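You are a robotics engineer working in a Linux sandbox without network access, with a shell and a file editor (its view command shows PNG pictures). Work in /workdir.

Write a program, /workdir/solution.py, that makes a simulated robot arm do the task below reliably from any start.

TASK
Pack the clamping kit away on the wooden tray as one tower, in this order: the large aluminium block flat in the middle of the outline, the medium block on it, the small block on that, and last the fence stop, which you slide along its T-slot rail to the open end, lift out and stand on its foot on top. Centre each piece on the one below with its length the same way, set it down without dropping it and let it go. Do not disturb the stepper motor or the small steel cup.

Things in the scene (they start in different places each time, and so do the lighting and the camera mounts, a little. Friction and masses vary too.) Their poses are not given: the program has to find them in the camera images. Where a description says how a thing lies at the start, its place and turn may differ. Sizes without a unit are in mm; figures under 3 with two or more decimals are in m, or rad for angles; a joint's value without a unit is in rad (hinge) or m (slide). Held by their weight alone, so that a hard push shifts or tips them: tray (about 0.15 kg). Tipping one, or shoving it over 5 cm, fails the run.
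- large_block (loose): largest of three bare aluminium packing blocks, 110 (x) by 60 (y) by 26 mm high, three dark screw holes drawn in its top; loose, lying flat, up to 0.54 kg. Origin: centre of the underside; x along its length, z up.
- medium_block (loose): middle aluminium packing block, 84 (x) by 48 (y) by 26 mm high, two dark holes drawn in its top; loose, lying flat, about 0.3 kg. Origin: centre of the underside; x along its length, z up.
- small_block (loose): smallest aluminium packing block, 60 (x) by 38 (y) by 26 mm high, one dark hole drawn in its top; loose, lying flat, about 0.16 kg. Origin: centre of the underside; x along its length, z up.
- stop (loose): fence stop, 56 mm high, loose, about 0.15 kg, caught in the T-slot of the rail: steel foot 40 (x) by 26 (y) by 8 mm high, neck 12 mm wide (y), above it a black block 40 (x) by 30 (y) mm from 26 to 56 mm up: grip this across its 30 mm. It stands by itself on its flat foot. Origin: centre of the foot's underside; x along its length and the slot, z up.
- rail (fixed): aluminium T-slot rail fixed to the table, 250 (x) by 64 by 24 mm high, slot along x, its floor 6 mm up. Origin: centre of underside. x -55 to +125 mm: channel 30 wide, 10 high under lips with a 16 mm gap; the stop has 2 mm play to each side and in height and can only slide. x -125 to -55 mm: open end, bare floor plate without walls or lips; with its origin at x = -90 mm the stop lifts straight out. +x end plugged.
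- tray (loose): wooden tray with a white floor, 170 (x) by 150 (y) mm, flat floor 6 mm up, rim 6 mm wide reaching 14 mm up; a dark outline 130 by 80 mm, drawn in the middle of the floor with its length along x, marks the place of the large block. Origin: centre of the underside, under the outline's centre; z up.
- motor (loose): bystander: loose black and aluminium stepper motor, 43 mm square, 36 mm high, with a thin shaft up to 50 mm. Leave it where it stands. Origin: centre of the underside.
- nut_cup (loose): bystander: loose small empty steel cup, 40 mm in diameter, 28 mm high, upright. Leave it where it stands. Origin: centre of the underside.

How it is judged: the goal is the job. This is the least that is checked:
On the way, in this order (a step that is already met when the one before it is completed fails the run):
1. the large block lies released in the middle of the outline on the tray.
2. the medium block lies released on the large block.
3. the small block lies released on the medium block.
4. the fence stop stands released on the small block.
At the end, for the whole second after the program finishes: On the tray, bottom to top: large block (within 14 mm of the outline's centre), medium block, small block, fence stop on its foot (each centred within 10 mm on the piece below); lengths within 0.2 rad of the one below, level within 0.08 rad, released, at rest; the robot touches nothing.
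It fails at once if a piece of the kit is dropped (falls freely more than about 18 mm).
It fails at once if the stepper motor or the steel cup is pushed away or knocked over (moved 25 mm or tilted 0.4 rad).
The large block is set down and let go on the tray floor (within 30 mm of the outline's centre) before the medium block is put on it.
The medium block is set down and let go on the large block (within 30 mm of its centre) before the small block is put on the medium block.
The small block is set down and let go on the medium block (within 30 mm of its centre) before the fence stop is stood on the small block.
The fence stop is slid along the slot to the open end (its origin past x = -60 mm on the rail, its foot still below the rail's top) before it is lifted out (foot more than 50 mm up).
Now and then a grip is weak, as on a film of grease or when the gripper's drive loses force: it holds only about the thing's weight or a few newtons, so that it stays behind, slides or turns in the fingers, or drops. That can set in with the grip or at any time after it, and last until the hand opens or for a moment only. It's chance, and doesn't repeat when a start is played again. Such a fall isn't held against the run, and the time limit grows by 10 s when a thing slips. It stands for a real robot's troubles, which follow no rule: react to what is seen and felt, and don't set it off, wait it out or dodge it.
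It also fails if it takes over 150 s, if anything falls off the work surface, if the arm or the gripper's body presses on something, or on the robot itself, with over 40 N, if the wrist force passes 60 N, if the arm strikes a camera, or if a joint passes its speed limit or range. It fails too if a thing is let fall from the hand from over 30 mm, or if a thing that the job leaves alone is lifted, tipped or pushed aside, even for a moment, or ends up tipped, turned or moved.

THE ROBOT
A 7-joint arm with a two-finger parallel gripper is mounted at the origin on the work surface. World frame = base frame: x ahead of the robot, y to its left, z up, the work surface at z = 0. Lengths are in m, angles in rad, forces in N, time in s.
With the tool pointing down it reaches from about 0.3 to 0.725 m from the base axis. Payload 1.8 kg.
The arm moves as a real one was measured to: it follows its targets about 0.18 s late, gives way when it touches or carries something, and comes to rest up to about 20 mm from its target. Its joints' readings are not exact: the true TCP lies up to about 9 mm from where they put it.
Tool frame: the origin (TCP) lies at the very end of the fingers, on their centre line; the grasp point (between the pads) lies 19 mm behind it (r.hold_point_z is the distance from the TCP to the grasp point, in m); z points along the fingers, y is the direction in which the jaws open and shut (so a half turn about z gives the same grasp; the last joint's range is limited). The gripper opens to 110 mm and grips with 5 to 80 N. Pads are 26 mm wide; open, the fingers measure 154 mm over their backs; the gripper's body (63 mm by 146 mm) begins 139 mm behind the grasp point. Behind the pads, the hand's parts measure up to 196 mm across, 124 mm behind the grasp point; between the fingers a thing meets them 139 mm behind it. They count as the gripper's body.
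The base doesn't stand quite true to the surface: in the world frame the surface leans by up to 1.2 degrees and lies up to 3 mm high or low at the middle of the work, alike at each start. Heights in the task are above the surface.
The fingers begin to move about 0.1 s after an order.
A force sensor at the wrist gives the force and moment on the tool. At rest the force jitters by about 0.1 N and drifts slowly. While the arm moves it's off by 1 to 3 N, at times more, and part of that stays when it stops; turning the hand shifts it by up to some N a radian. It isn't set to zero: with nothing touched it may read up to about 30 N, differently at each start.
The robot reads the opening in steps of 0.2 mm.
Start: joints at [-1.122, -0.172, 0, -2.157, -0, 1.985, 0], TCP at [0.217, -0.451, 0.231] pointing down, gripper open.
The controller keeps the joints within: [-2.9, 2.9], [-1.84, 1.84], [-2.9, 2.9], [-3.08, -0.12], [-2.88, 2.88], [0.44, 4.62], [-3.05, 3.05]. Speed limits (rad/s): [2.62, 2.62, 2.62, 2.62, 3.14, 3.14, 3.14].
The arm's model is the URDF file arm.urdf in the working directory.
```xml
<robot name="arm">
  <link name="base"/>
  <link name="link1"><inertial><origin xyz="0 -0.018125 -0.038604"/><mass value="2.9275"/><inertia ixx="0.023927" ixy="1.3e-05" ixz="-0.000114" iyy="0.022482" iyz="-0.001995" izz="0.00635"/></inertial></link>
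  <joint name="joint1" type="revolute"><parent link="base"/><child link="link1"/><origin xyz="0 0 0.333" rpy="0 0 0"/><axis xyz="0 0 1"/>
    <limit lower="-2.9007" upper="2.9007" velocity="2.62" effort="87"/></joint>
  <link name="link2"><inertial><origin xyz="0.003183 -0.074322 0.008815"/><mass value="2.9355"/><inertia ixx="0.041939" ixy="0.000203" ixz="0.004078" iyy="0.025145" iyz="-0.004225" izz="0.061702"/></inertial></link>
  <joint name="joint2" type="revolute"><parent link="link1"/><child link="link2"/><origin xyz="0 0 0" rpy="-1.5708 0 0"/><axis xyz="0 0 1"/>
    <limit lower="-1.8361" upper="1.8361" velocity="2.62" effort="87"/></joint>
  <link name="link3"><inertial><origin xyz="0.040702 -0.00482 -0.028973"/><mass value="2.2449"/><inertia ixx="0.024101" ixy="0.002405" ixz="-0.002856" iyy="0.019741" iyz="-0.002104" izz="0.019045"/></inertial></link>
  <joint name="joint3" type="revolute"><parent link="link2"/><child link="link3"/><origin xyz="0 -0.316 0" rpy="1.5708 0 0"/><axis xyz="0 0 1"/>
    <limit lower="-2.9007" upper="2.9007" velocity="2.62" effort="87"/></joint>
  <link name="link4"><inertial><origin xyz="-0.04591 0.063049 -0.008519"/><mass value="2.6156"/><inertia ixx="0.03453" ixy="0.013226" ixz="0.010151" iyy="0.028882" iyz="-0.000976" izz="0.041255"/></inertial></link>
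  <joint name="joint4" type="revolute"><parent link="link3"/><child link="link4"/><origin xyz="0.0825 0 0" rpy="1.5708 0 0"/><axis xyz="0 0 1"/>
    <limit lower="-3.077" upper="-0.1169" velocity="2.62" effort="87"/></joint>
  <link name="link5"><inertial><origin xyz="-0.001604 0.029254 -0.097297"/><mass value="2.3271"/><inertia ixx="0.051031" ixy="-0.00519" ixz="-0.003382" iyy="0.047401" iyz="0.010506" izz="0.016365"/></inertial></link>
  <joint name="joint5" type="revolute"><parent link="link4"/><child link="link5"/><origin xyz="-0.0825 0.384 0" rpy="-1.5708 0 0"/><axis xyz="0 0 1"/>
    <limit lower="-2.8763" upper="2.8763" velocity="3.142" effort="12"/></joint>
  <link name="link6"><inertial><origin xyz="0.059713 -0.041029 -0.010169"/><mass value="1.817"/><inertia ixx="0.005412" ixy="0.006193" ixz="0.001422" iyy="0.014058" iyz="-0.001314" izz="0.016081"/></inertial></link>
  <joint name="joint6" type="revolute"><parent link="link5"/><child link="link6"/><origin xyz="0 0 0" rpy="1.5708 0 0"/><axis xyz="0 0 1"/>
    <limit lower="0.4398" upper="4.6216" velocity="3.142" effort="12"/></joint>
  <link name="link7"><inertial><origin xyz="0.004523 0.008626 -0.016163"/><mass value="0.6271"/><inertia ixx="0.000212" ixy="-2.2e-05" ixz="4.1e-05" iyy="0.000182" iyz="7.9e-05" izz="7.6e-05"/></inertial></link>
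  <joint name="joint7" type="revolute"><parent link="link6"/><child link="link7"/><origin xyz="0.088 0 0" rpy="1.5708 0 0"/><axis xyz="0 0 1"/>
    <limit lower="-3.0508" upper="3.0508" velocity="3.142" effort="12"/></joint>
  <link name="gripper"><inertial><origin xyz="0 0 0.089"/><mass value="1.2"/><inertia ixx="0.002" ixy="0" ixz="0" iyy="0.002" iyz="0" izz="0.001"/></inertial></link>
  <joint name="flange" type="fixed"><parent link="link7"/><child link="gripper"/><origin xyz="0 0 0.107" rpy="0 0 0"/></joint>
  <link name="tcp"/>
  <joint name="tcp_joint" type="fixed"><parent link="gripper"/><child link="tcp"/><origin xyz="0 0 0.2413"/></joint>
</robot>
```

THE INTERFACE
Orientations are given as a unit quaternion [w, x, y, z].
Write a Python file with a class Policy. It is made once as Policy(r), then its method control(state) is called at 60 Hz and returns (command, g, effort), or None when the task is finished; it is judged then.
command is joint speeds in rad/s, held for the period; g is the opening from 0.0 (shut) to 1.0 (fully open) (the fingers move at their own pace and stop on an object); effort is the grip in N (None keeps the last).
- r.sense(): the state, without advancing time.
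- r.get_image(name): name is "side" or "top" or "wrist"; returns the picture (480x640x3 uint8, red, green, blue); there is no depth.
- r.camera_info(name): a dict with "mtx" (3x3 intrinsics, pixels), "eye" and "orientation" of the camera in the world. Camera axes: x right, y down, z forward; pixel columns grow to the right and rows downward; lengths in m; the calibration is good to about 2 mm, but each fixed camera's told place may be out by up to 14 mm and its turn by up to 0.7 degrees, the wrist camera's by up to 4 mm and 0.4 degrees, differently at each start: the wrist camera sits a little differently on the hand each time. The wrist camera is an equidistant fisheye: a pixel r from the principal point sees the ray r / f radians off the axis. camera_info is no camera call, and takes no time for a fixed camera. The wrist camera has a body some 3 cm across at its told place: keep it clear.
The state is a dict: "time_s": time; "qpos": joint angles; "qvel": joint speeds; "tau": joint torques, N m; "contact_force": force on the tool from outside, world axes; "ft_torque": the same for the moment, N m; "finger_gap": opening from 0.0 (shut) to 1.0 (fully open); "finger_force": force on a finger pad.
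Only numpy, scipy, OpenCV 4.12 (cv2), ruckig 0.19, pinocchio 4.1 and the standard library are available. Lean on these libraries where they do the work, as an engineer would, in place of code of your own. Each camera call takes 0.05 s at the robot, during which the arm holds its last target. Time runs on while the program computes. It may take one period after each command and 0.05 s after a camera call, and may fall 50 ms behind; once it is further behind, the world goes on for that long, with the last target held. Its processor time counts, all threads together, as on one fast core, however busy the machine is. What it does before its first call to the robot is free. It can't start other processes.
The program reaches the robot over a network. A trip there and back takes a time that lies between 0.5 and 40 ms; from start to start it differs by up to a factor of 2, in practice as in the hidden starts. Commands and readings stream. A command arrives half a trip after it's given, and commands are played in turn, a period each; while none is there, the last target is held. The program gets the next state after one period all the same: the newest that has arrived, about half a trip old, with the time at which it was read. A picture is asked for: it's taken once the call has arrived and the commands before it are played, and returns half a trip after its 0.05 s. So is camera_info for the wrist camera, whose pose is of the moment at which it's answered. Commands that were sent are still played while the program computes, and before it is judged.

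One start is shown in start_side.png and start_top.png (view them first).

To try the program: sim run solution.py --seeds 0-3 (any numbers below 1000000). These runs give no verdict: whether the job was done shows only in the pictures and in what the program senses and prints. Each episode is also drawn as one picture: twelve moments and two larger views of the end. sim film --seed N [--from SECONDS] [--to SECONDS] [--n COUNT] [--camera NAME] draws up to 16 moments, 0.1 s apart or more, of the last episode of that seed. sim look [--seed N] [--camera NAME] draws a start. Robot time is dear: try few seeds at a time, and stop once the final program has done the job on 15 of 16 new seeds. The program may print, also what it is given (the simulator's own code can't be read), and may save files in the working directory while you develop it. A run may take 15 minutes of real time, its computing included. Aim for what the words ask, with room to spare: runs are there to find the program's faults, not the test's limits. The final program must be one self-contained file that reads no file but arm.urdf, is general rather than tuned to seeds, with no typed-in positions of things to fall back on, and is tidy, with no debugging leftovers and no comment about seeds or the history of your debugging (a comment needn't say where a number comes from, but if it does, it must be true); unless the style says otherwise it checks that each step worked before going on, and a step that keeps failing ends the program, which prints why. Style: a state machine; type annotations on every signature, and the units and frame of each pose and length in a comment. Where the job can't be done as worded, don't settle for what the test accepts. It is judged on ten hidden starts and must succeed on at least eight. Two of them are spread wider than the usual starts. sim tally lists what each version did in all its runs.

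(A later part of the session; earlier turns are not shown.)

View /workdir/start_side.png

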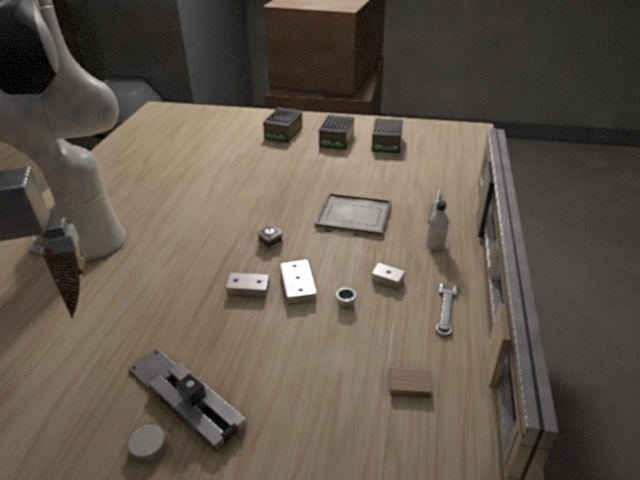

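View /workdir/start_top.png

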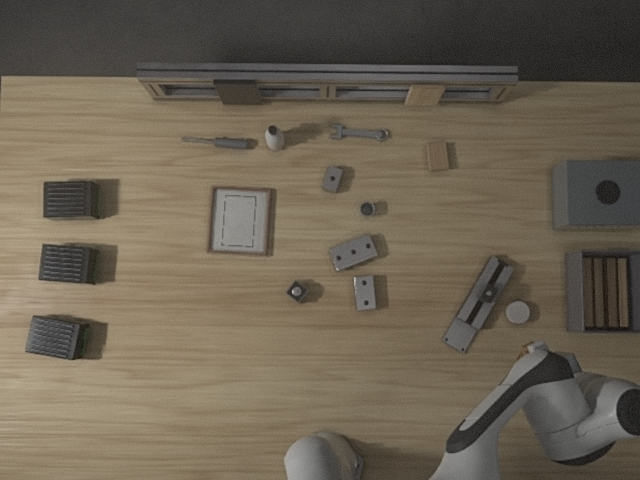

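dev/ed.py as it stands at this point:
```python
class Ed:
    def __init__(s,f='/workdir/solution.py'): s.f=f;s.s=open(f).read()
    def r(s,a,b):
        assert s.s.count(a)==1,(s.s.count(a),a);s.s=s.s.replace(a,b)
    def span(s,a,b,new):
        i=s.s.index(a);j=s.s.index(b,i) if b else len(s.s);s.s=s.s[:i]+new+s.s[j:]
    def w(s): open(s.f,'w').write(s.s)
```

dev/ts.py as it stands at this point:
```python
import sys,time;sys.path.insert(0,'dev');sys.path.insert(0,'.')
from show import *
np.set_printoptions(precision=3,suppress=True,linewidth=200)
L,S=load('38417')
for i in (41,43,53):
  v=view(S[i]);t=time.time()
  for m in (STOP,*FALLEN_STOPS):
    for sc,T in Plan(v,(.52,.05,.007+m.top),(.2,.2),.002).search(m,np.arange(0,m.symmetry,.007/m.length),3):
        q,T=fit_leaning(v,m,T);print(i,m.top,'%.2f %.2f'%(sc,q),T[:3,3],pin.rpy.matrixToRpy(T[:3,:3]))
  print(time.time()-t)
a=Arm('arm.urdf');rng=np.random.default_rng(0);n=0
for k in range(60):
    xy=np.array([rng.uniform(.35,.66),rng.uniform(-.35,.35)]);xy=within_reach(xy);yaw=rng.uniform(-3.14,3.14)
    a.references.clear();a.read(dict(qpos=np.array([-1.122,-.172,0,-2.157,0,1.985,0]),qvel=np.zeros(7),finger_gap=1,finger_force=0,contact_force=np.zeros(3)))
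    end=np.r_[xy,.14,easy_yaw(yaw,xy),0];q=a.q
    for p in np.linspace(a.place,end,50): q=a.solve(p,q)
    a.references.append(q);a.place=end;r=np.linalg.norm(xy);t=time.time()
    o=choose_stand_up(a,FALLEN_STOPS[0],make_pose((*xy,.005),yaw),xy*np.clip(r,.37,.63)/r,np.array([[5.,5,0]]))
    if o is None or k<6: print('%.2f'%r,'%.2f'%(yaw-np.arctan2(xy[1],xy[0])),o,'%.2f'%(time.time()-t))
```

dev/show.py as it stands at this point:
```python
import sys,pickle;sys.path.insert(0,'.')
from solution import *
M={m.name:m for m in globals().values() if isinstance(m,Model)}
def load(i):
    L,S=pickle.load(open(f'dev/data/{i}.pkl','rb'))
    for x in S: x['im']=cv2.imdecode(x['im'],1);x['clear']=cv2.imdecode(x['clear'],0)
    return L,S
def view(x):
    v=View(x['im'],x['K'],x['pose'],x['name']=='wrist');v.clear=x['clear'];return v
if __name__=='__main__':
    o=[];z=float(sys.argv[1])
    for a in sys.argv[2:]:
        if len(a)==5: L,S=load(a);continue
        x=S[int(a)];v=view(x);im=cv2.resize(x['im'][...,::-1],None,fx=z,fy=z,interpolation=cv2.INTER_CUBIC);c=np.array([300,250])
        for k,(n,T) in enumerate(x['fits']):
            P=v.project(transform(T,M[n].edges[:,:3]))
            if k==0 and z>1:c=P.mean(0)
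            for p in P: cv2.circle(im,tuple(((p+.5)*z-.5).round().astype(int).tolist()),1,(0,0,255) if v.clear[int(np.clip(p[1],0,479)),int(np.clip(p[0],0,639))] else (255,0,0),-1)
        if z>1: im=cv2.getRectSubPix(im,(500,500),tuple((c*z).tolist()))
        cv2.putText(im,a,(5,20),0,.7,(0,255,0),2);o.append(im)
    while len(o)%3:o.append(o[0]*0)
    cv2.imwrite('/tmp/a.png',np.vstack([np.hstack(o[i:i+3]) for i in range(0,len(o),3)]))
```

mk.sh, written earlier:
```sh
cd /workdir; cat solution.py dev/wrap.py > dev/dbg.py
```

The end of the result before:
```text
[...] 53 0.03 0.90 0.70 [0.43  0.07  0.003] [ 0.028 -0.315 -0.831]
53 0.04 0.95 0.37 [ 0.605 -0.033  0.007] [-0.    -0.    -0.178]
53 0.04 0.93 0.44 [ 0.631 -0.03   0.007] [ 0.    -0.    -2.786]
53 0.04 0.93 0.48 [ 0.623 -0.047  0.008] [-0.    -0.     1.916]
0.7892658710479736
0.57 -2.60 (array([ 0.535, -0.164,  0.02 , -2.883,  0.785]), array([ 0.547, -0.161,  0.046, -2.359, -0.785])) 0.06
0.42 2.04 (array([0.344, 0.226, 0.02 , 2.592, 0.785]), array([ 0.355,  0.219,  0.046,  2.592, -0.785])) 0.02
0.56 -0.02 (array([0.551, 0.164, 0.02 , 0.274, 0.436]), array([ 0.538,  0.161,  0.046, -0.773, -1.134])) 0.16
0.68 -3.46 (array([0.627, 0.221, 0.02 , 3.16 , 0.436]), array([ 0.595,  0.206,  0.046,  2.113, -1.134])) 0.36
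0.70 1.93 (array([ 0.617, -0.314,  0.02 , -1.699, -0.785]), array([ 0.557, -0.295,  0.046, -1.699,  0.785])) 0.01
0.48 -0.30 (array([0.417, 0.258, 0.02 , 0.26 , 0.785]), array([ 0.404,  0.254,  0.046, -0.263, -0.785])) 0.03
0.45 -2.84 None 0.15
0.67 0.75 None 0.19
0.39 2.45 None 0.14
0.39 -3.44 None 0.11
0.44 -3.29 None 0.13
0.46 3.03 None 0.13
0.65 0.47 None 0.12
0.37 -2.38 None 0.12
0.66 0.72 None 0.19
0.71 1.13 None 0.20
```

```bash
cd /workdir; python3 - <<'E'
import sys;sys.path.insert(0,'dev')
from ed import Ed
e=Ed()
e.r("""    for _, pick, put in sorted(options""","""    for across in (np.pi / 2, -np.pi / 2):  # last resort: lay it down again across the arm, where leaning is easy
        pick = np.r_[head, easy_yaw(yaw_of(pose), head), 0.0]
        options.append((5.0, pick, np.r_[spot, head[2], np.arctan2(spot[1], spot[0]) + across, 0.0]))
    for _, pick, put in sorted(options""")
e.r("""                            if quality > best[0] and not self.is_known(pose):
                                best = quality, pose, model
            if best[0] > 0.8:
                break
        if best[0] < 0.7:""","""                            merit = quality + 0.4 * score - 0.1 * (tilt_of(pose) > LEANS)
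                            plausible = quality > 0.65 and pose[2, 3] > self.bench - 0.012 and not self.is_known(pose)
                            if plausible and merit > best[0]:
                                best = merit, pose, model
            if best[0] > 1.15:
                break
        if best[0] < 0.95:""")
e.w()
e=Ed('/workdir/dev/wrap.py')
e.r("    def retry(","""    def search(s):
        o=yield from super().search();T=s.poses[s.piece];s.note('  #%d found'%(len(s.S)-1),s.lying_as.name,s.lying_as.top,T[:3,3],pin.rpy.matrixToRpy(T[:3,:3]).round(3));return o
    def retry(""");e.w()
E
python3 dev/ts.py | grep None
sh dev/mk.sh
(cat dev/dbg.py dev/inject.py; echo "PLAN={3:('CARRY',1.6),4:('CARRY',2.)}") > dev/inj.py; sim run dev/inj.py --seeds 2,3
```

```text
seed 2: ran (145.22 s, 6.12 s of it while the program computed)
  peaks (forces smoothed over 0.04 s; joint_speed as a share of its limit): {'wrist_N': 7.56, 'joint_speed': 0.55}
  printed:
    id 38417
    t=12.1 large block: it did not come up with the hand; going on with LET_GO
    large block is on the tray, 2.3 mm and 0.006 rad off
    medium block is on the large block, 1.2 mm and 0.010 rad off
    t=57.0 small block: it slipped out of the fingers; going on with SEARCH
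    t=72.6 small block: it lies 6.8 mm and 0.06 rad off; going on with APPROACH
    small block is on the medium block, 4.4 mm and 0.027 rad off
    t=96.5 fence stop: it slipped out of the fingers; going on with SEARCH
    t=108.6 fence stop: it was not held while being stood up; going on with SEARCH
    fence stop is on the small block, 0.8 mm and 0.001 rad off
    The tower stands.
seed 3: ran (126.31 s, 5.66 s of it while the program computed)
  peaks (forces smoothed over 0.04 s; joint_speed as a share of its limit): {'wrist_N': 7.2, 'joint_speed': 0.5}
  printed:
    id 51592
    large block is on the tray, 2.9 mm and 0.002 rad off
    medium block is on the large block, 0.4 mm and 0.001 rad off
    t=45.4 small block: it slipped out of the fingers; going on with SEARCH
    small block is on the medium block, 0.8 mm and 0.011 rad off
    t=72.4 fence stop: it slipped out of the fingers; going on with SEARCH
    fence stop is on the small block, 1.9 mm and 0.022 rad off
    The tower stands.
seed 2 drawn, picture: /workdir/pics/film_16_2.png
seed 3 drawn, picture: /workdir/pics/film_16_3.png
2 run
```

```bash
cd /workdir; cut -c1-150 dev/data/38417.txt | awk '$1>9 && $1<24 || $1>55'; cut -c1-150 dev/data/51592.txt | awk '$1>70'; sim film --seed 2 --from 97 --to 128 --n 16 --camera side
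```

```text
 10.88   #5 held q0.91 [-0.9 -0.  -4.2] [-0.     0.003 -3.14 ] gap 57.3 pad 59.9
 10.88 LIFT large block bench 0.0063 
 12.11   #6 slip True 0.20 of 39.2 gap 55.8 pad 60.0
 12.11 RETRY it did not come up with the hand
 12.11 LET_GO large block bench 0.0063 
 14.51 SEARCH large block bench 0.0063 
 16.93   #7 found large block 0.026 [0.5443 0.0557 0.0089] [0.    0.001 1.837]
 16.93 APPROACH large block bench 0.0063 
 19.21   #8 large block True q0.92 [0.5445 0.0566 0.0084] [-0.     0.002  1.843] d [ 0.1  0.9 -0.5]
 19.21 GRASP large block bench 0.0063 ([0.0, 0.0, 0.004], 0.0, 0.02, [3.0, 0.8, 1.3])
 56.27 INJECT [ 0.5688 -0.2153  0.0947  0.2849  0.    ]
 56.97 RETRY it slipped out of the fingers
 56.97 SEARCH small block bench 0.0065 
 58.62   #26 found small block 0.026 [ 0.527  -0.2234  0.006 ] [-0.    -0.     0.293]
 58.62 APPROACH small block bench 0.0065 
 60.33   #27 small block True q0.83 [ 0.5257 -0.2239  0.0059] [ 0.    -0.001  0.265] d [-1.2 -0.5 -0. ]
 60.33 GRASP small block bench 0.0065 ([-0.01, 0.0, 0.004], 0.0, 0.01, [3.0, 0.8, 1.3])
 64.92   #29 held q0.59 [ 9.7  2.1 -4.1] [ 0.    -0.001  0.002] gap 34.8 pad 59.5
 64.92 LIFT small block bench 0.0065 
 65.53   #30 slip False 1.00 of 13.0 gap 34.8 pad 59.5
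 65.53 CARRY small block bench 0.0065 
 67.65   #31 slip False 1.00 of 13.0 gap 34.8 pad 59.5
 67.65   #31 medium block True q0.77 [ 0.6179 -0.3169  0.0399] [-0.     0.001  2.776] d [0.2 0.6 0.3]
 67.65 PLACE small block bench 0.0065 
 69.36   #32 slip False 1.00 of 13.0 gap 34.8 pad 59.5
 72.08 VERIFY small block bench 0.0065 
 72.63   #33 small block True q0.93 [ 0.622  -0.3224  0.0647] [ 0.    -0.001 -0.425] d [ 4.7 -6.8  0.1]
 72.63 RETRY it lies 6.8 mm and 0.06 rad off
 72.63 APPROACH small block bench 0.0065 
 73.38   #34 small block True q0.84 [ 0.6218 -0.3226  0.0648] [ 0.    -0.    -0.433] d [-0.3 -0.2  0.1]
 73.38 GRASP small block bench 0.0065 ([0.0, 0.0, 0.004], 0.0, 0.02, [3.0, 0.8, 1.3])
 76.62   #36 held q0.83 [-0.3  0.4 -4.5] [ 0.     0.    -0.001] gap 34.5 pad 59.7
 76.62 LIFT small block bench 0.0065 
 77.75   #37 slip False 1.00 of 13.0 gap 34.5 pad 59.7
 77.75 CARRY small block bench 0.0065 
 79.23   #38 slip False 1.00 of 13.0 gap 34.5 pad 59.7
 79.23   #38 medium block True q0.80 [ 0.6184 -0.3171  0.0401] [0.    0.001 2.771] d [ 0.4 -0.2  0.2]
 79.23 PLACE small block bench 0.0065 
 80.97   #39 slip False 1.00 of 13.0 gap 34.5 pad 59.7
 83.74 VERIFY small block bench 0.0065 
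 84.29   #40 small block True q0.89 [ 0.6156 -0.3137  0.0645] [-0.    -0.    -0.344] d [ 1.1 -2.1 -0.2]
 84.29 FIND_STOP fence stop bench 0.0065 
 86.78   #41 rail True q0.84 [0.5146 0.3806 0.004 ] [-0.002  0.001 -0.004] d [1.6 0.4 3.9]
 86.78   #41 fence stop True q0.89 [0.5501 0.3806 0.01  ] [-0.     0.    -0.009] d [35.5  0.1  0. ]
 86.78 APPROACH fence stop bench 0.0065 
 87.83   #42 fence stop True q0.88 [0.5494 0.3807 0.01  ] [-0.    -0.001 -0.002] d [-0.7  0.   0. ]
 87.83 GRASP fence stop bench 0.0065 ([0.0, 0.0, 0.03], 0.0, 0.024, [3.0, 0.8, 1.3])
 91.17   #44 held q0.66 [ -1.3   0.6 -30.6] [-0.    -0.001 -0.   ] gap 26.9 pad 60.0
 91.17 SLIDE fence stop bench 0.0065 
 93.12   #45 slip False 1.00 of 13.1 gap 26.9 pad 60.0
 93.12 LIFT fence stop bench 0.0065 
 93.76   #46 slip False 1.00 of 13.1 gap 26.9 pad 60.0
 93.76 CARRY fence stop bench 0.0065 
 95.77 INJECT [ 0.5052  0.1032  0.1461 -0.1434  0.    ]
 96.53 RETRY it slipped out of the fingers
 96.53 SEARCH fence stop bench 0.0065 
 97.60   #47 found fallen stop 0.03 [ 0.4956 -0.014   0.0084] [ 0.     0.001 -1.282]
 97.60 STAND_UP fence stop bench 0.0065 
108.59 RETRY it was not held while being stood up
108.59 SEARCH fence stop bench 0.0065 
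110.17   #49 found fallen stop 0.03 [ 0.4989 -0.01    0.0069] [-0.     0.    -1.217]
110.17 STAND_UP fence stop bench 0.0065 
128.60 SEARCH fence stop bench 0.0065 
130.12   #51 found fence stop 0.056 [ 0.4989 -0.0423  0.0077] [-0.     0.     0.337]
130.12 APPROACH fence stop bench 0.0065 
131.91   #52 fence stop True q0.97 [ 0.4993 -0.0414  0.0076] [-0.     0.001  0.347] d [ 0.3  0.9 -0.1]
131.91 GRASP fence stop bench 0.0065 ([0.0, 0.0, 0.03], 0.0, 0.024, [3.0, 0.8, 1.3])
135.22   #54 held q0.78 [ -0.2   0.4 -30.3] [-0.  0.  0.] gap 26.6 pad 60.0
135.22 LIFT fence stop bench 0.0065 
136.28   #55 slip False 1.00 of 13.0 gap 26.6 pad 60.0
136.28 CARRY fence stop bench 0.0065 
138.57   #56 slip False 1.00 of 13.0 gap 26.6 pad 60.0
138.57   #56 small block True q0.81 [ 0.6164 -0.3144  0.0646] [-0.   -0.   -0.34] d [ 0.8 -0.7  0.1]
138.57 PLACE fence stop bench 0.0065 
140.22   #57 slip False 1.00 of 13.0 gap 26.6 pad 60.0
142.40 VERIFY fence stop bench 0.0065 
142.95   #58 fence stop True q0.90 [ 0.6157 -0.314   0.0936] [-0.     0.    -0.339] d [ 0.9 -2.5 -0.1]
142.95 DONE fence stop bench 0.0065 
 71.61 INJECT [ 0.5797 -0.04    0.1475  0.0641  0.    ]
 72.38 RETRY it slipped out of the fingers
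 72.38 SEARCH fence stop bench 0.0060 
 73.46   #35 found fallen stop 0.04 [ 0.5257 -0.0008  0.0074] [ 0.    -0.    -3.063]
 73.46 STAND_UP fence stop bench 0.0060 
 85.88 SEARCH fence stop bench 0.0060 
 87.70   #37 found fallen stop 0.04 [ 0.5878 -0.01    0.0093] [ 0.    0.   -1.59]
 87.70 STAND_UP fence stop bench 0.0060 
107.74 SEARCH fence stop bench 0.0060 
109.78   #39 found fence stop 0.056 [ 0.5855 -0.0196  0.0071] [-0.     0.     1.561]
109.78 APPROACH fence stop bench 0.0060 
112.51   #40 fence stop True q0.85 [ 0.5851 -0.0185  0.0071] [0.    0.001 1.551] d [-0.3  1.1 -0. ]
112.51 GRASP fence stop bench 0.0060 ([0.0, 0.0, 0.03], 0.0, 0.024, [0.6, -0.8, -0.7])
115.76   #42 held q0.83 [ -0.7  -0.8 -30.5] [ 0.     0.002 -3.142] gap 27.6 pad 59.9
115.76 LIFT fence stop bench 0.0060 
116.83   #43 slip False 1.00 of 13.0 gap 27.6 pad 59.9
116.83 CARRY fence stop bench 0.0060 
119.53   #44 slip False 1.00 of 13.0 gap 27.6 pad 59.9
119.53   #44 small block True q0.87 [0.5786 0.3042 0.0659] [ 0.    -0.    -0.263] d [0.3 0.8 0.1]
119.53 PLACE fence stop bench 0.0060 
120.59   #45 slip False 0.97 of 13.0 gap 27.6 pad 59.9
123.28 VERIFY fence stop bench 0.0060 
123.84   #46 fence stop True q0.96 [0.5789 0.306  0.092 ] [0.    0.001 2.857] d [2.3 1.1 0. ]
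123.84 DONE fence stop bench 0.0060 
picture: /workdir/pics/part_0_2.png
```

View /workdir/pics/part_0_2.png

```bash
cd /workdir; python3 - <<'E'
import sys,time;sys.path.insert(0,'dev');sys.path.insert(0,'.')
from show import *
np.set_printoptions(precision=1,suppress=True,linewidth=200)
L,S=load('38417')
for a,b,k in((10.6,12.3,5),(60.3,65,12),(69.3,72,6),(99,107,12)):
  for r in L[(L[:,0]>a)&(L[:,0]<b)][::k]: print('%.2f'%r[0],r[2:5]*1e3,'%.2f'%r[6],(r[7:10]-r[2:5])*1e3,r[10:13],'%.1f %.1f'%(r[13]*1e3,r[14]))
  print()
E
python3 dev/show.py 3 38417 5 6 27 29 32 33
```

View /tmp/a.png

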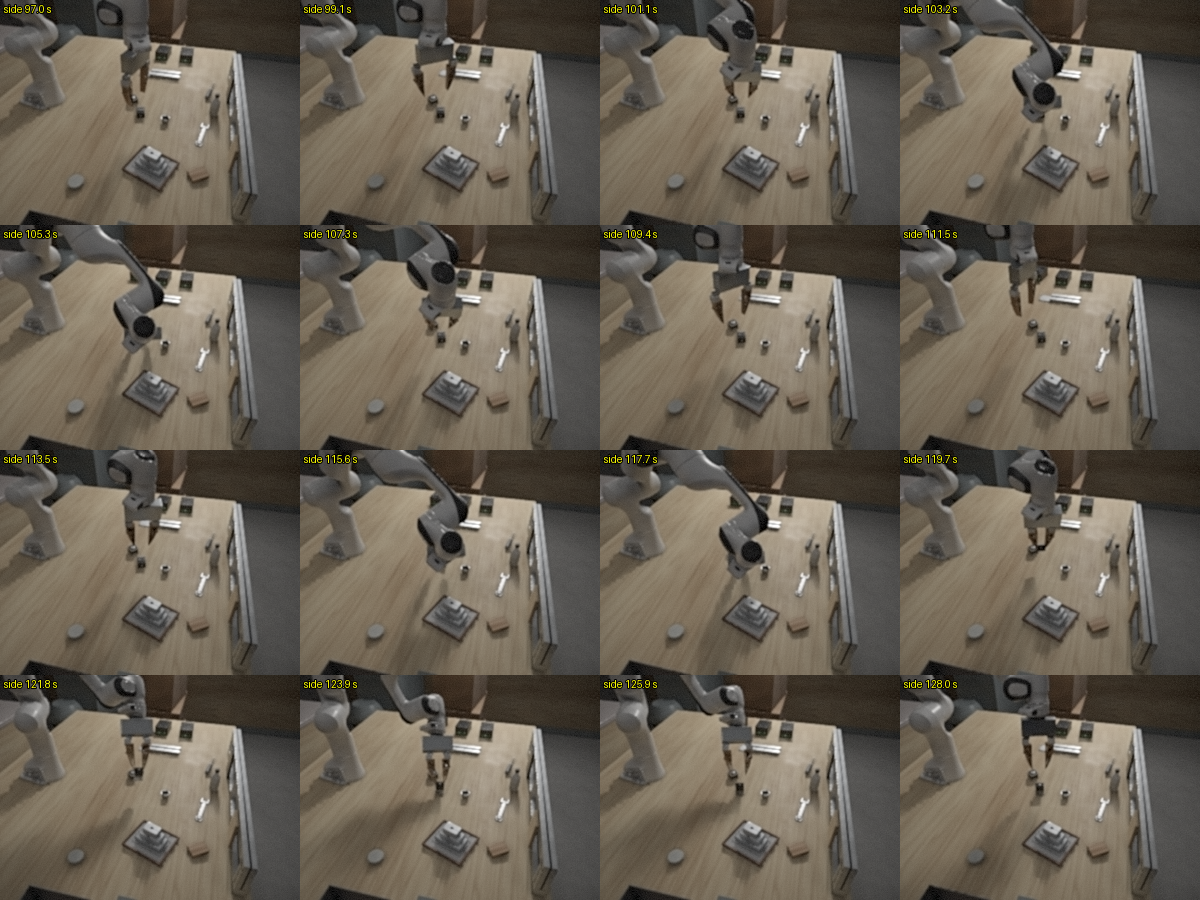

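```text
10.61 [543.3  58.4  10.3] 0.00 [0.1 0.1 0.2] [ -0.5  -5.3 -19.3] 78.3 0.0
10.69 [543.3  58.4  10.3] 0.00 [0.1 0.1 0.2] [ -1.7  -5.3 -17.3] 57.3 59.9
10.78 [543.3  58.4  10.3] 0.00 [0.1 0.1 0.2] [ -1.4  -5.4 -18.1] 57.3 59.9
10.86 [543.3  58.4  10.3] 0.00 [0.1 0.1 0.2] [ -1.5  -5.4 -18.2] 57.3 59.9
10.99 [543.3  58.4  10.8] 0.00 [ 0.2  0.1 -0.3] [ -0.5  -5.3 -19.1] 57.5 32.1
11.07 [543.3  58.4  13.9] 0.00 [ 0.2  0.1 -3.3] [ -0.   -5.2 -21.2] 57.5 30.4
11.16 [543.3  58.4  18.9] 0.00 [ 0.2  0.1 -7. ] [  0.2  -4.6 -22.3] 57.5 30.4
11.24 [543.3  58.4  23.1] 0.00 [-0.1  0.1 -7.8] [ -0.3  -5.5 -22.9] 55.8 60.1
11.32 [543.3  58.4  24.3] 0.00 [-2.  -0.1 -6.8] [ -1.1  -5.4 -23. ] 55.8 60.0
11.41 [543.3  58.4  24.3] 0.00 [-3.4 -0.3 -6.7] [ -0.7  -5.4 -23.9] 55.8 60.0
11.49 [543.3  58.4  24.3] 0.00 [-3.6 -0.3 -6.7] [ -0.8  -5.2 -23.8] 55.8 60.0
11.57 [543.3  58.4  24.3] 0.00 [-3.3 -0.3 -6.4] [ -0.5  -5.2 -24. ] 55.8 60.0
11.66 [543.3  58.4  24.3] 0.00 [-2.7 -0.2 -5.6] [ -0.6  -4.9 -24.1] 55.8 60.0
11.74 [543.3  58.4  24.3] 0.00 [-1.8 -0.1 -4.3] [ -0.3  -4.7 -23.4] 55.8 60.0
11.82 [543.3  58.4  24.3] 0.00 [-1.  -0.  -2.8] [ -0.3  -5.5 -23.4] 55.8 60.0
11.91 [543.3  58.4  24.3] 0.00 [-0.3  0.  -1.2] [ -0.2  -5.  -23.4] 55.8 60.0
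11.99 [543.3  58.4  24.3] 0.00 [0.2 0.1 0.2] [ -0.6  -5.1 -23. ] 55.8 60.0
12.07 [543.3  58.4  24.3] 0.00 [0.6 0.1 1. ] [ -0.1  -5.1 -23.2] 55.8 60.0
12.21 [543.3  58.4  24.1] 0.00 [0.6 0.1 1.3] [ -0.1  -5.3 -24. ] 55.8 60.0
12.29 [543.3  58.4  22.6] 0.00 [0.6 0.1 2.8] [ -0.2  -5.2 -23.5] 55.8 60.0

60.32 [ 517.4 -226.3  121.5] 0.00 [-1.1 -0.2  0.4] [ -0.9  -4.7 -19.3] 110.0 0.0
60.58 [ 517.3 -226.3  114.9] 0.00 [-0.5 -0.2  6.4] [ -0.4  -4.6 -18.2] 90.2 0.0
60.77 [ 516.7 -226.4   83.2] 0.00 [ 0.3 -0.1 18.1] [ -0.3  -6.  -17.3] 48.9 0.0
60.98 [ 516.1 -226.5   54.2] 0.00 [0.2 0.2 9.9] [ -2.   -4.7 -19.5] 48.0 0.0
61.17 [ 516.1 -226.5   49.9] 0.00 [ 0.5  0.1 -0.2] [ -1.   -4.1 -19.9] 48.0 0.0
61.38 [ 516.1 -226.5   49.9] 0.00 [ 1.  -0.1  1.1] [ -0.6  -4.3 -18.9] 48.0 0.0
61.58 [ 516.1 -226.5   49.9] 0.00 [ 1.  -0.1  1.1] [ -0.5  -4.5 -18.8] 48.0 0.0
61.83 [ 515.6 -225.7   47.2] 0.00 [ 0.5 -0.5  3. ] [ -0.7  -4.6 -18.3] 48.0 0.0
62.02 [ 515.3 -225.1   44.9] 0.00 [-0.8 -0.3  0.2] [ -0.5  -4.5 -19.9] 48.0 0.0
62.23 [ 515.3 -225.1   44.1] 0.00 [-0.5 -0.1  0.7] [ -0.2  -4.3 -19.2] 48.0 0.0
62.42 [ 515.3 -225.1   33.5] 0.00 [0.1 0.1 6.3] [ -0.6  -4.8 -18.6] 48.0 0.0
62.62 [ 515.3 -225.1   21.5] 0.00 [0.  0.2 5.4] [ -1.1  -4.8 -19.3] 48.0 0.0
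62.83 [ 515.3 -225.1   13.9] 0.00 [0.3 0.  1.4] [ -0.1  -4.3 -20.1] 48.0 0.0
63.02 [ 515.3 -225.1   12.1] 0.00 [ 0.5 -0.1  1.9] [ -0.2  -4.  -19.1] 48.0 0.0
63.23 [ 515.3 -225.1    8.1] 0.00 [0.1 0.1 2.8] [ -1.   -4.8 -18.7] 48.0 0.0
63.42 [ 515.3 -225.1    4.1] 0.00 [0.3 0.  2.3] [ -0.6  -5.2 -18.3] 48.0 0.2
63.62 [ 515.3 -225.1    2.5] 0.00 [ 0.7 -0.1  3. ] [ -2.1  -3.7 -15.7] 48.0 1.8
63.83 [ 515.3 -225.1    7.4] 0.00 [ 0.8 -0.2 -1.6] [ -1.8  -4.  -16.6] 48.0 1.2
64.03 [ 515.3 -225.1    9.8] 0.00 [ 0.3  0.1 -2.7] [ -0.4  -4.6 -18.6] 48.0 0.0
64.22 [ 515.3 -225.1    9.8] 0.00 [ 0.2  0.1 -2.5] [ -1.   -4.4 -19.1] 48.0 0.0
64.42 [ 515.3 -225.1    9.8] 0.00 [ 0.   0.2 -1.4] [ -0.9  -4.4 -18.9] 48.0 0.0
64.62 [ 515.3 -225.1    9.8] 0.00 [0.  0.2 0. ] [ -0.6  -4.3 -18.9] 48.0 0.0
64.83 [ 515.3 -225.1    9.8] 0.00 [0.1 0.2 0.1] [ -0.7  -4.3 -19.8] 34.8 59.5

69.31 [ 606.9 -313.5   85. ] 0.00 [-0.2 -0.  -0.9] [ -0.6  -4.6 -20.5] 34.8 59.5
69.53 [ 606.9 -313.5   84.7] 0.00 [ 0.  -0.2  0.1] [ -0.9  -4.7 -20.6] 34.8 59.5
69.63 [ 606.9 -313.5   81.8] 0.00 [-0.  -0.1  3.1] [ -0.8  -5.1 -20. ] 34.8 59.5
69.73 [ 606.9 -313.5   77.9] 0.00 [-0.7  0.2  4.8] [ -1.   -4.6 -19.6] 34.8 59.5
69.83 [ 606.9 -313.5   77. ] 0.00 [-1.1  0.4  2.6] [ -0.6  -4.8 -21.7] 34.8 59.5
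69.93 [ 606.9 -313.5   76.5] 0.00 [-0.9  0.3  2.4] [ -0.7  -4.8 -20.4] 34.8 59.5
70.03 [ 606.9 -313.5   74.6] 0.00 [-0.7  0.2  3.8] [ -1.   -4.8 -20. ] 34.8 59.5
70.13 [ 606.9 -313.5   72.6] 0.00 [-0.3  0.   3.5] [ -0.6  -4.3 -20.4] 34.8 59.5
70.23 [ 606.9 -313.5   70.6] 0.00 [ 0.1 -0.2  2.8] [ -0.6  -4.2 -20.3] 34.8 59.5
70.33 [ 606.9 -313.5   68.6] 0.00 [ 0.2 -0.2  1.9] [ -0.2  -4.1 -19.7] 34.8 59.5
70.43 [ 606.9 -313.5   66.7] 0.00 [ 0.3 -0.3  2.1] [ -1.7  -3.9 -16.5] 34.8 59.4
70.53 [ 606.9 -313.5   66.6] 0.00 [ 0.4 -0.4  2.4] [ -1.   -4.  -17.9] 34.8 59.4
70.63 [ 606.9 -313.5   66.6] 0.00 [ 0.5 -0.4  2.6] [ -0.3  -4.9 -18.7] 34.8 59.4
70.73 [ 606.9 -313.5   65.5] 0.00 [ 0.6 -0.4  3.6] [ -0.3  -4.7 -18.1] 34.8 59.4
70.83 [ 606.9 -313.5   64.2] 0.00 [ 0.6 -0.5  4.5] [ -0.9  -4.4 -14.7] 34.8 59.4
70.93 [ 606.9 -313.5   64.2] 0.00 [ 0.7 -0.5  4.5] [ -1.4  -4.1 -15.3] 34.8 59.4
71.03 [ 606.9 -313.5   68.8] 0.00 [ 0.7 -0.5 -0. ] [ -1.1  -4.4 -15.2] 34.8 59.4
71.13 [ 606.9 -313.5   68.8] 0.00 [ 1.4 -0.9  0.7] [  0.   -5.2 -18.5] 39.6 1.7
71.23 [ 606.9 -313.5   68.8] 0.00 [ 1.1 -0.7  0.1] [ -0.7  -4.7 -19.2] 47.0 0.0
71.33 [ 606.9 -313.5   68.8] 0.00 [ 0.7 -0.5 -0.1] [ -0.5  -4.6 -18.9] 47.8 0.0
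71.43 [ 606.9 -313.5   69. ] 0.00 [ 0.4 -0.4 -0.4] [ -1.   -4.3 -19. ] 48.0 0.0
71.53 [ 606.9 -313.5   72.6] 0.00 [ 0.2 -0.3 -4.1] [ -0.5  -4.4 -19.2] 48.0 0.0
71.63 [ 606.9 -313.5   83.1] 0.00 [  0.2  -0.3 -12.1] [ -0.8  -4.4 -20.3] 48.0 0.0
71.73 [ 606.9 -313.5   97.4] 0.00 [  0.3  -0.3 -16.8] [ -1.1  -4.6 -19.7] 48.0 0.0
71.83 [ 606.9 -313.5  110.4] 0.00 [  0.4  -0.3 -15.2] [ -0.   -4.7 -18.7] 48.0 0.0
71.93 [ 606.9 -313.5  117.4] 0.00 [ 0.3 -0.3 -8.3] [ -0.8  -2.6 -18.2] 48.0 0.0

99.01 [480.2 -39.4 154.7] 0.00 [-6.5 -9.4  4.3] [ -1.9  -5.  -18.6] 110.0 0.0
99.21 [489.5 -24.  146.7] 0.00 [-5.1 -6.7  3.1] [  1.1  -5.4 -19.4] 110.0 0.0
99.41 [494.6 -15.7 142.4] 0.00 [-2.9 -2.7  1.2] [ -1.1  -4.4 -18.7] 110.0 0.0
99.61 [495.6 -14.  141.5] 0.00 [-2.3  0.1 -0.5] [ -1.3  -4.7 -19.3] 110.0 0.0
99.94 [495.6 -14.  141.5] 0.00 [-0.5  0.2  0.6] [ -0.7  -4.9 -19. ] 110.0 0.0
100.14 [495.8 -14.5 140.1] 0.04 [-0.  -0.   0.8] [ -1.   -4.5 -18.7] 63.1 0.0
100.34 [496.3 -15.7 137.1] 0.13 [0.5 0.4 1. ] [ -0.7  -4.9 -19.1] 60.1 0.0
100.54 [496.9 -17.  133.6] 0.23 [ 0.6 -0.5  0.7] [ -0.   -4.4 -18.5] 60.0 0.0
100.74 [497.4 -18.4 130.2] 0.33 [ 0.6 -1.1  0.5] [ -0.1  -4.  -17.7] 60.0 0.0
100.94 [498.  -19.7 126.7] 0.43 [ 0.5 -1.1  0.2] [ -1.4  -4.8 -19.3] 60.0 0.0
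101.14 [498.5 -21.  123.3] 0.53 [ 0.4 -1.3 -0.1] [ -1.   -4.4 -19. ] 60.0 0.0
101.34 [499.1 -22.3 119.9] 0.63 [ 0.3 -1.5 -0.4] [ -0.5  -6.1 -19.9] 60.0 0.0
101.54 [499.6 -23.6 116.6] 0.73 [ 0.4 -1.6 -0.8] [ -0.7  -4.4 -19.7] 60.0 0.0
101.74 [499.9 -24.3 114.7] 0.78 [ 0.8 -2.  -1.7] [  0.2  -5.9 -20.3] 60.0 0.0
101.94 [499.9 -24.4 114.5] 0.79 [ 1.  -1.7 -1.9] [ -1.2  -5.5 -19.8] 60.0 0.0
102.14 [499.9 -24.4 106.1] 0.79 [ 0.6 -0.5  6.6] [ -0.8  -5.1 -18. ] 60.0 0.0
102.34 [499.9 -24.4  77.3] 0.79 [-0.4 -0.2 15.5] [ -0.4  -5.5 -18.7] 60.0 0.0
102.54 [499.9 -24.4  60.1] 0.79 [-0.4 -1.4  4.1] [  0.3  -4.4 -20.7] 60.0 0.0
102.74 [499.9 -24.4  59.5] 0.79 [-0.1 -1.7  0.4] [ -0.1  -5.1 -18.8] 60.0 0.0
102.94 [499.9 -24.4  59.4] 0.79 [ 0.1 -0.6  0.7] [ -0.9  -5.1 -19.2] 60.0 0.0
103.14 [499.9 -24.4  51.1] 0.79 [0.  0.4 6.7] [ -0.7  -5.2 -18.2] 60.0 0.0
103.34 [499.9 -24.4  39.1] 0.79 [0.3 0.3 6.6] [ -0.3  -5.3 -19.4] 60.0 0.0
103.54 [499.9 -24.4  29.8] 0.79 [-0.2 -0.2  3.2] [ -0.7  -4.7 -19.7] 60.0 0.0
103.74 [499.9 -24.4  28.4] 0.79 [-0.2  0.2  1. ] [ -0.3  -4.7 -19.3] 60.0 0.0
103.94 [499.9 -24.4  24.4] 0.79 [-0.1  0.3  2.8] [ -0.2  -5.6 -19.1] 60.0 0.0
104.14 [499.9 -24.4  22.5] 0.79 [-0.2 -0.   0.6] [ -0.1  -5.1 -19.4] 60.0 0.0
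104.34 [499.9 -24.4  22.5] 0.79 [-0.1  0.2  0.3] [ -0.4  -4.6 -19.2] 60.0 0.0
104.54 [499.9 -24.4  22.5] 0.79 [0.1 0.4 0.4] [ -0.3  -4.8 -19.3] 32.9 59.9
104.74 [499.9 -24.4  22.5] 0.79 [0.1 0.4 0.4] [  0.   -4.5 -19.5] 37.8 4.7
104.94 [499.9 -24.4  22.5] 0.79 [0.1 0.4 0.4] [ -0.5  -4.7 -19.2] 59.6 0.0
105.14 [500.2 -25.3  23.5] 0.79 [-0.1  1.3 -0.5] [ -0.6  -4.7 -19.3] 60.0 0.0
105.34 [504.2 -38.8  37.6] 0.79 [ 0.  10.4 -9.9] [ -1.4  -4.6 -21.1] 60.0 0.0
105.54 [509.2 -55.6  55.1] 0.79 [ 4.1 12.  -6.5] [ -0.9  -4.2 -18.1] 60.0 0.0
105.74 [510.  -58.3  57.9] 0.79 [4.8 3.8 2. ] [ -0.4  -5.5 -18.8] 60.0 0.0
105.94 [510.  -58.3  66.3] 0.79 [ 2.6  1.9 -6.8] [ -0.6  -4.5 -20. ] 60.0 0.0
106.14 [510.  -58.3  97.5] 0.79 [  0.8   0.8 -19.2] [ -0.9  -3.3 -20.1] 60.0 0.0
106.34 [510.  -58.3 119.9] 0.79 [ 0.7  0.2 -8.9] [  0.8  -5.1 -18. ] 60.0 0.0
106.54 [510.  -58.3 121.5] 0.78 [-0.5  0.  -1.1] [ -0.6  -5.1 -19.1] 60.0 0.0
106.74 [510.  -58.3 121.5] 0.76 [-0.6 -0.8 -0.5] [ -0.5  -5.3 -19.4] 60.0 0.0
106.94 [510.  -58.3 121.5] 0.68 [-0.  -2.8  0.3] [ -0.1  -5.3 -19.9] 60.0 0.0
```

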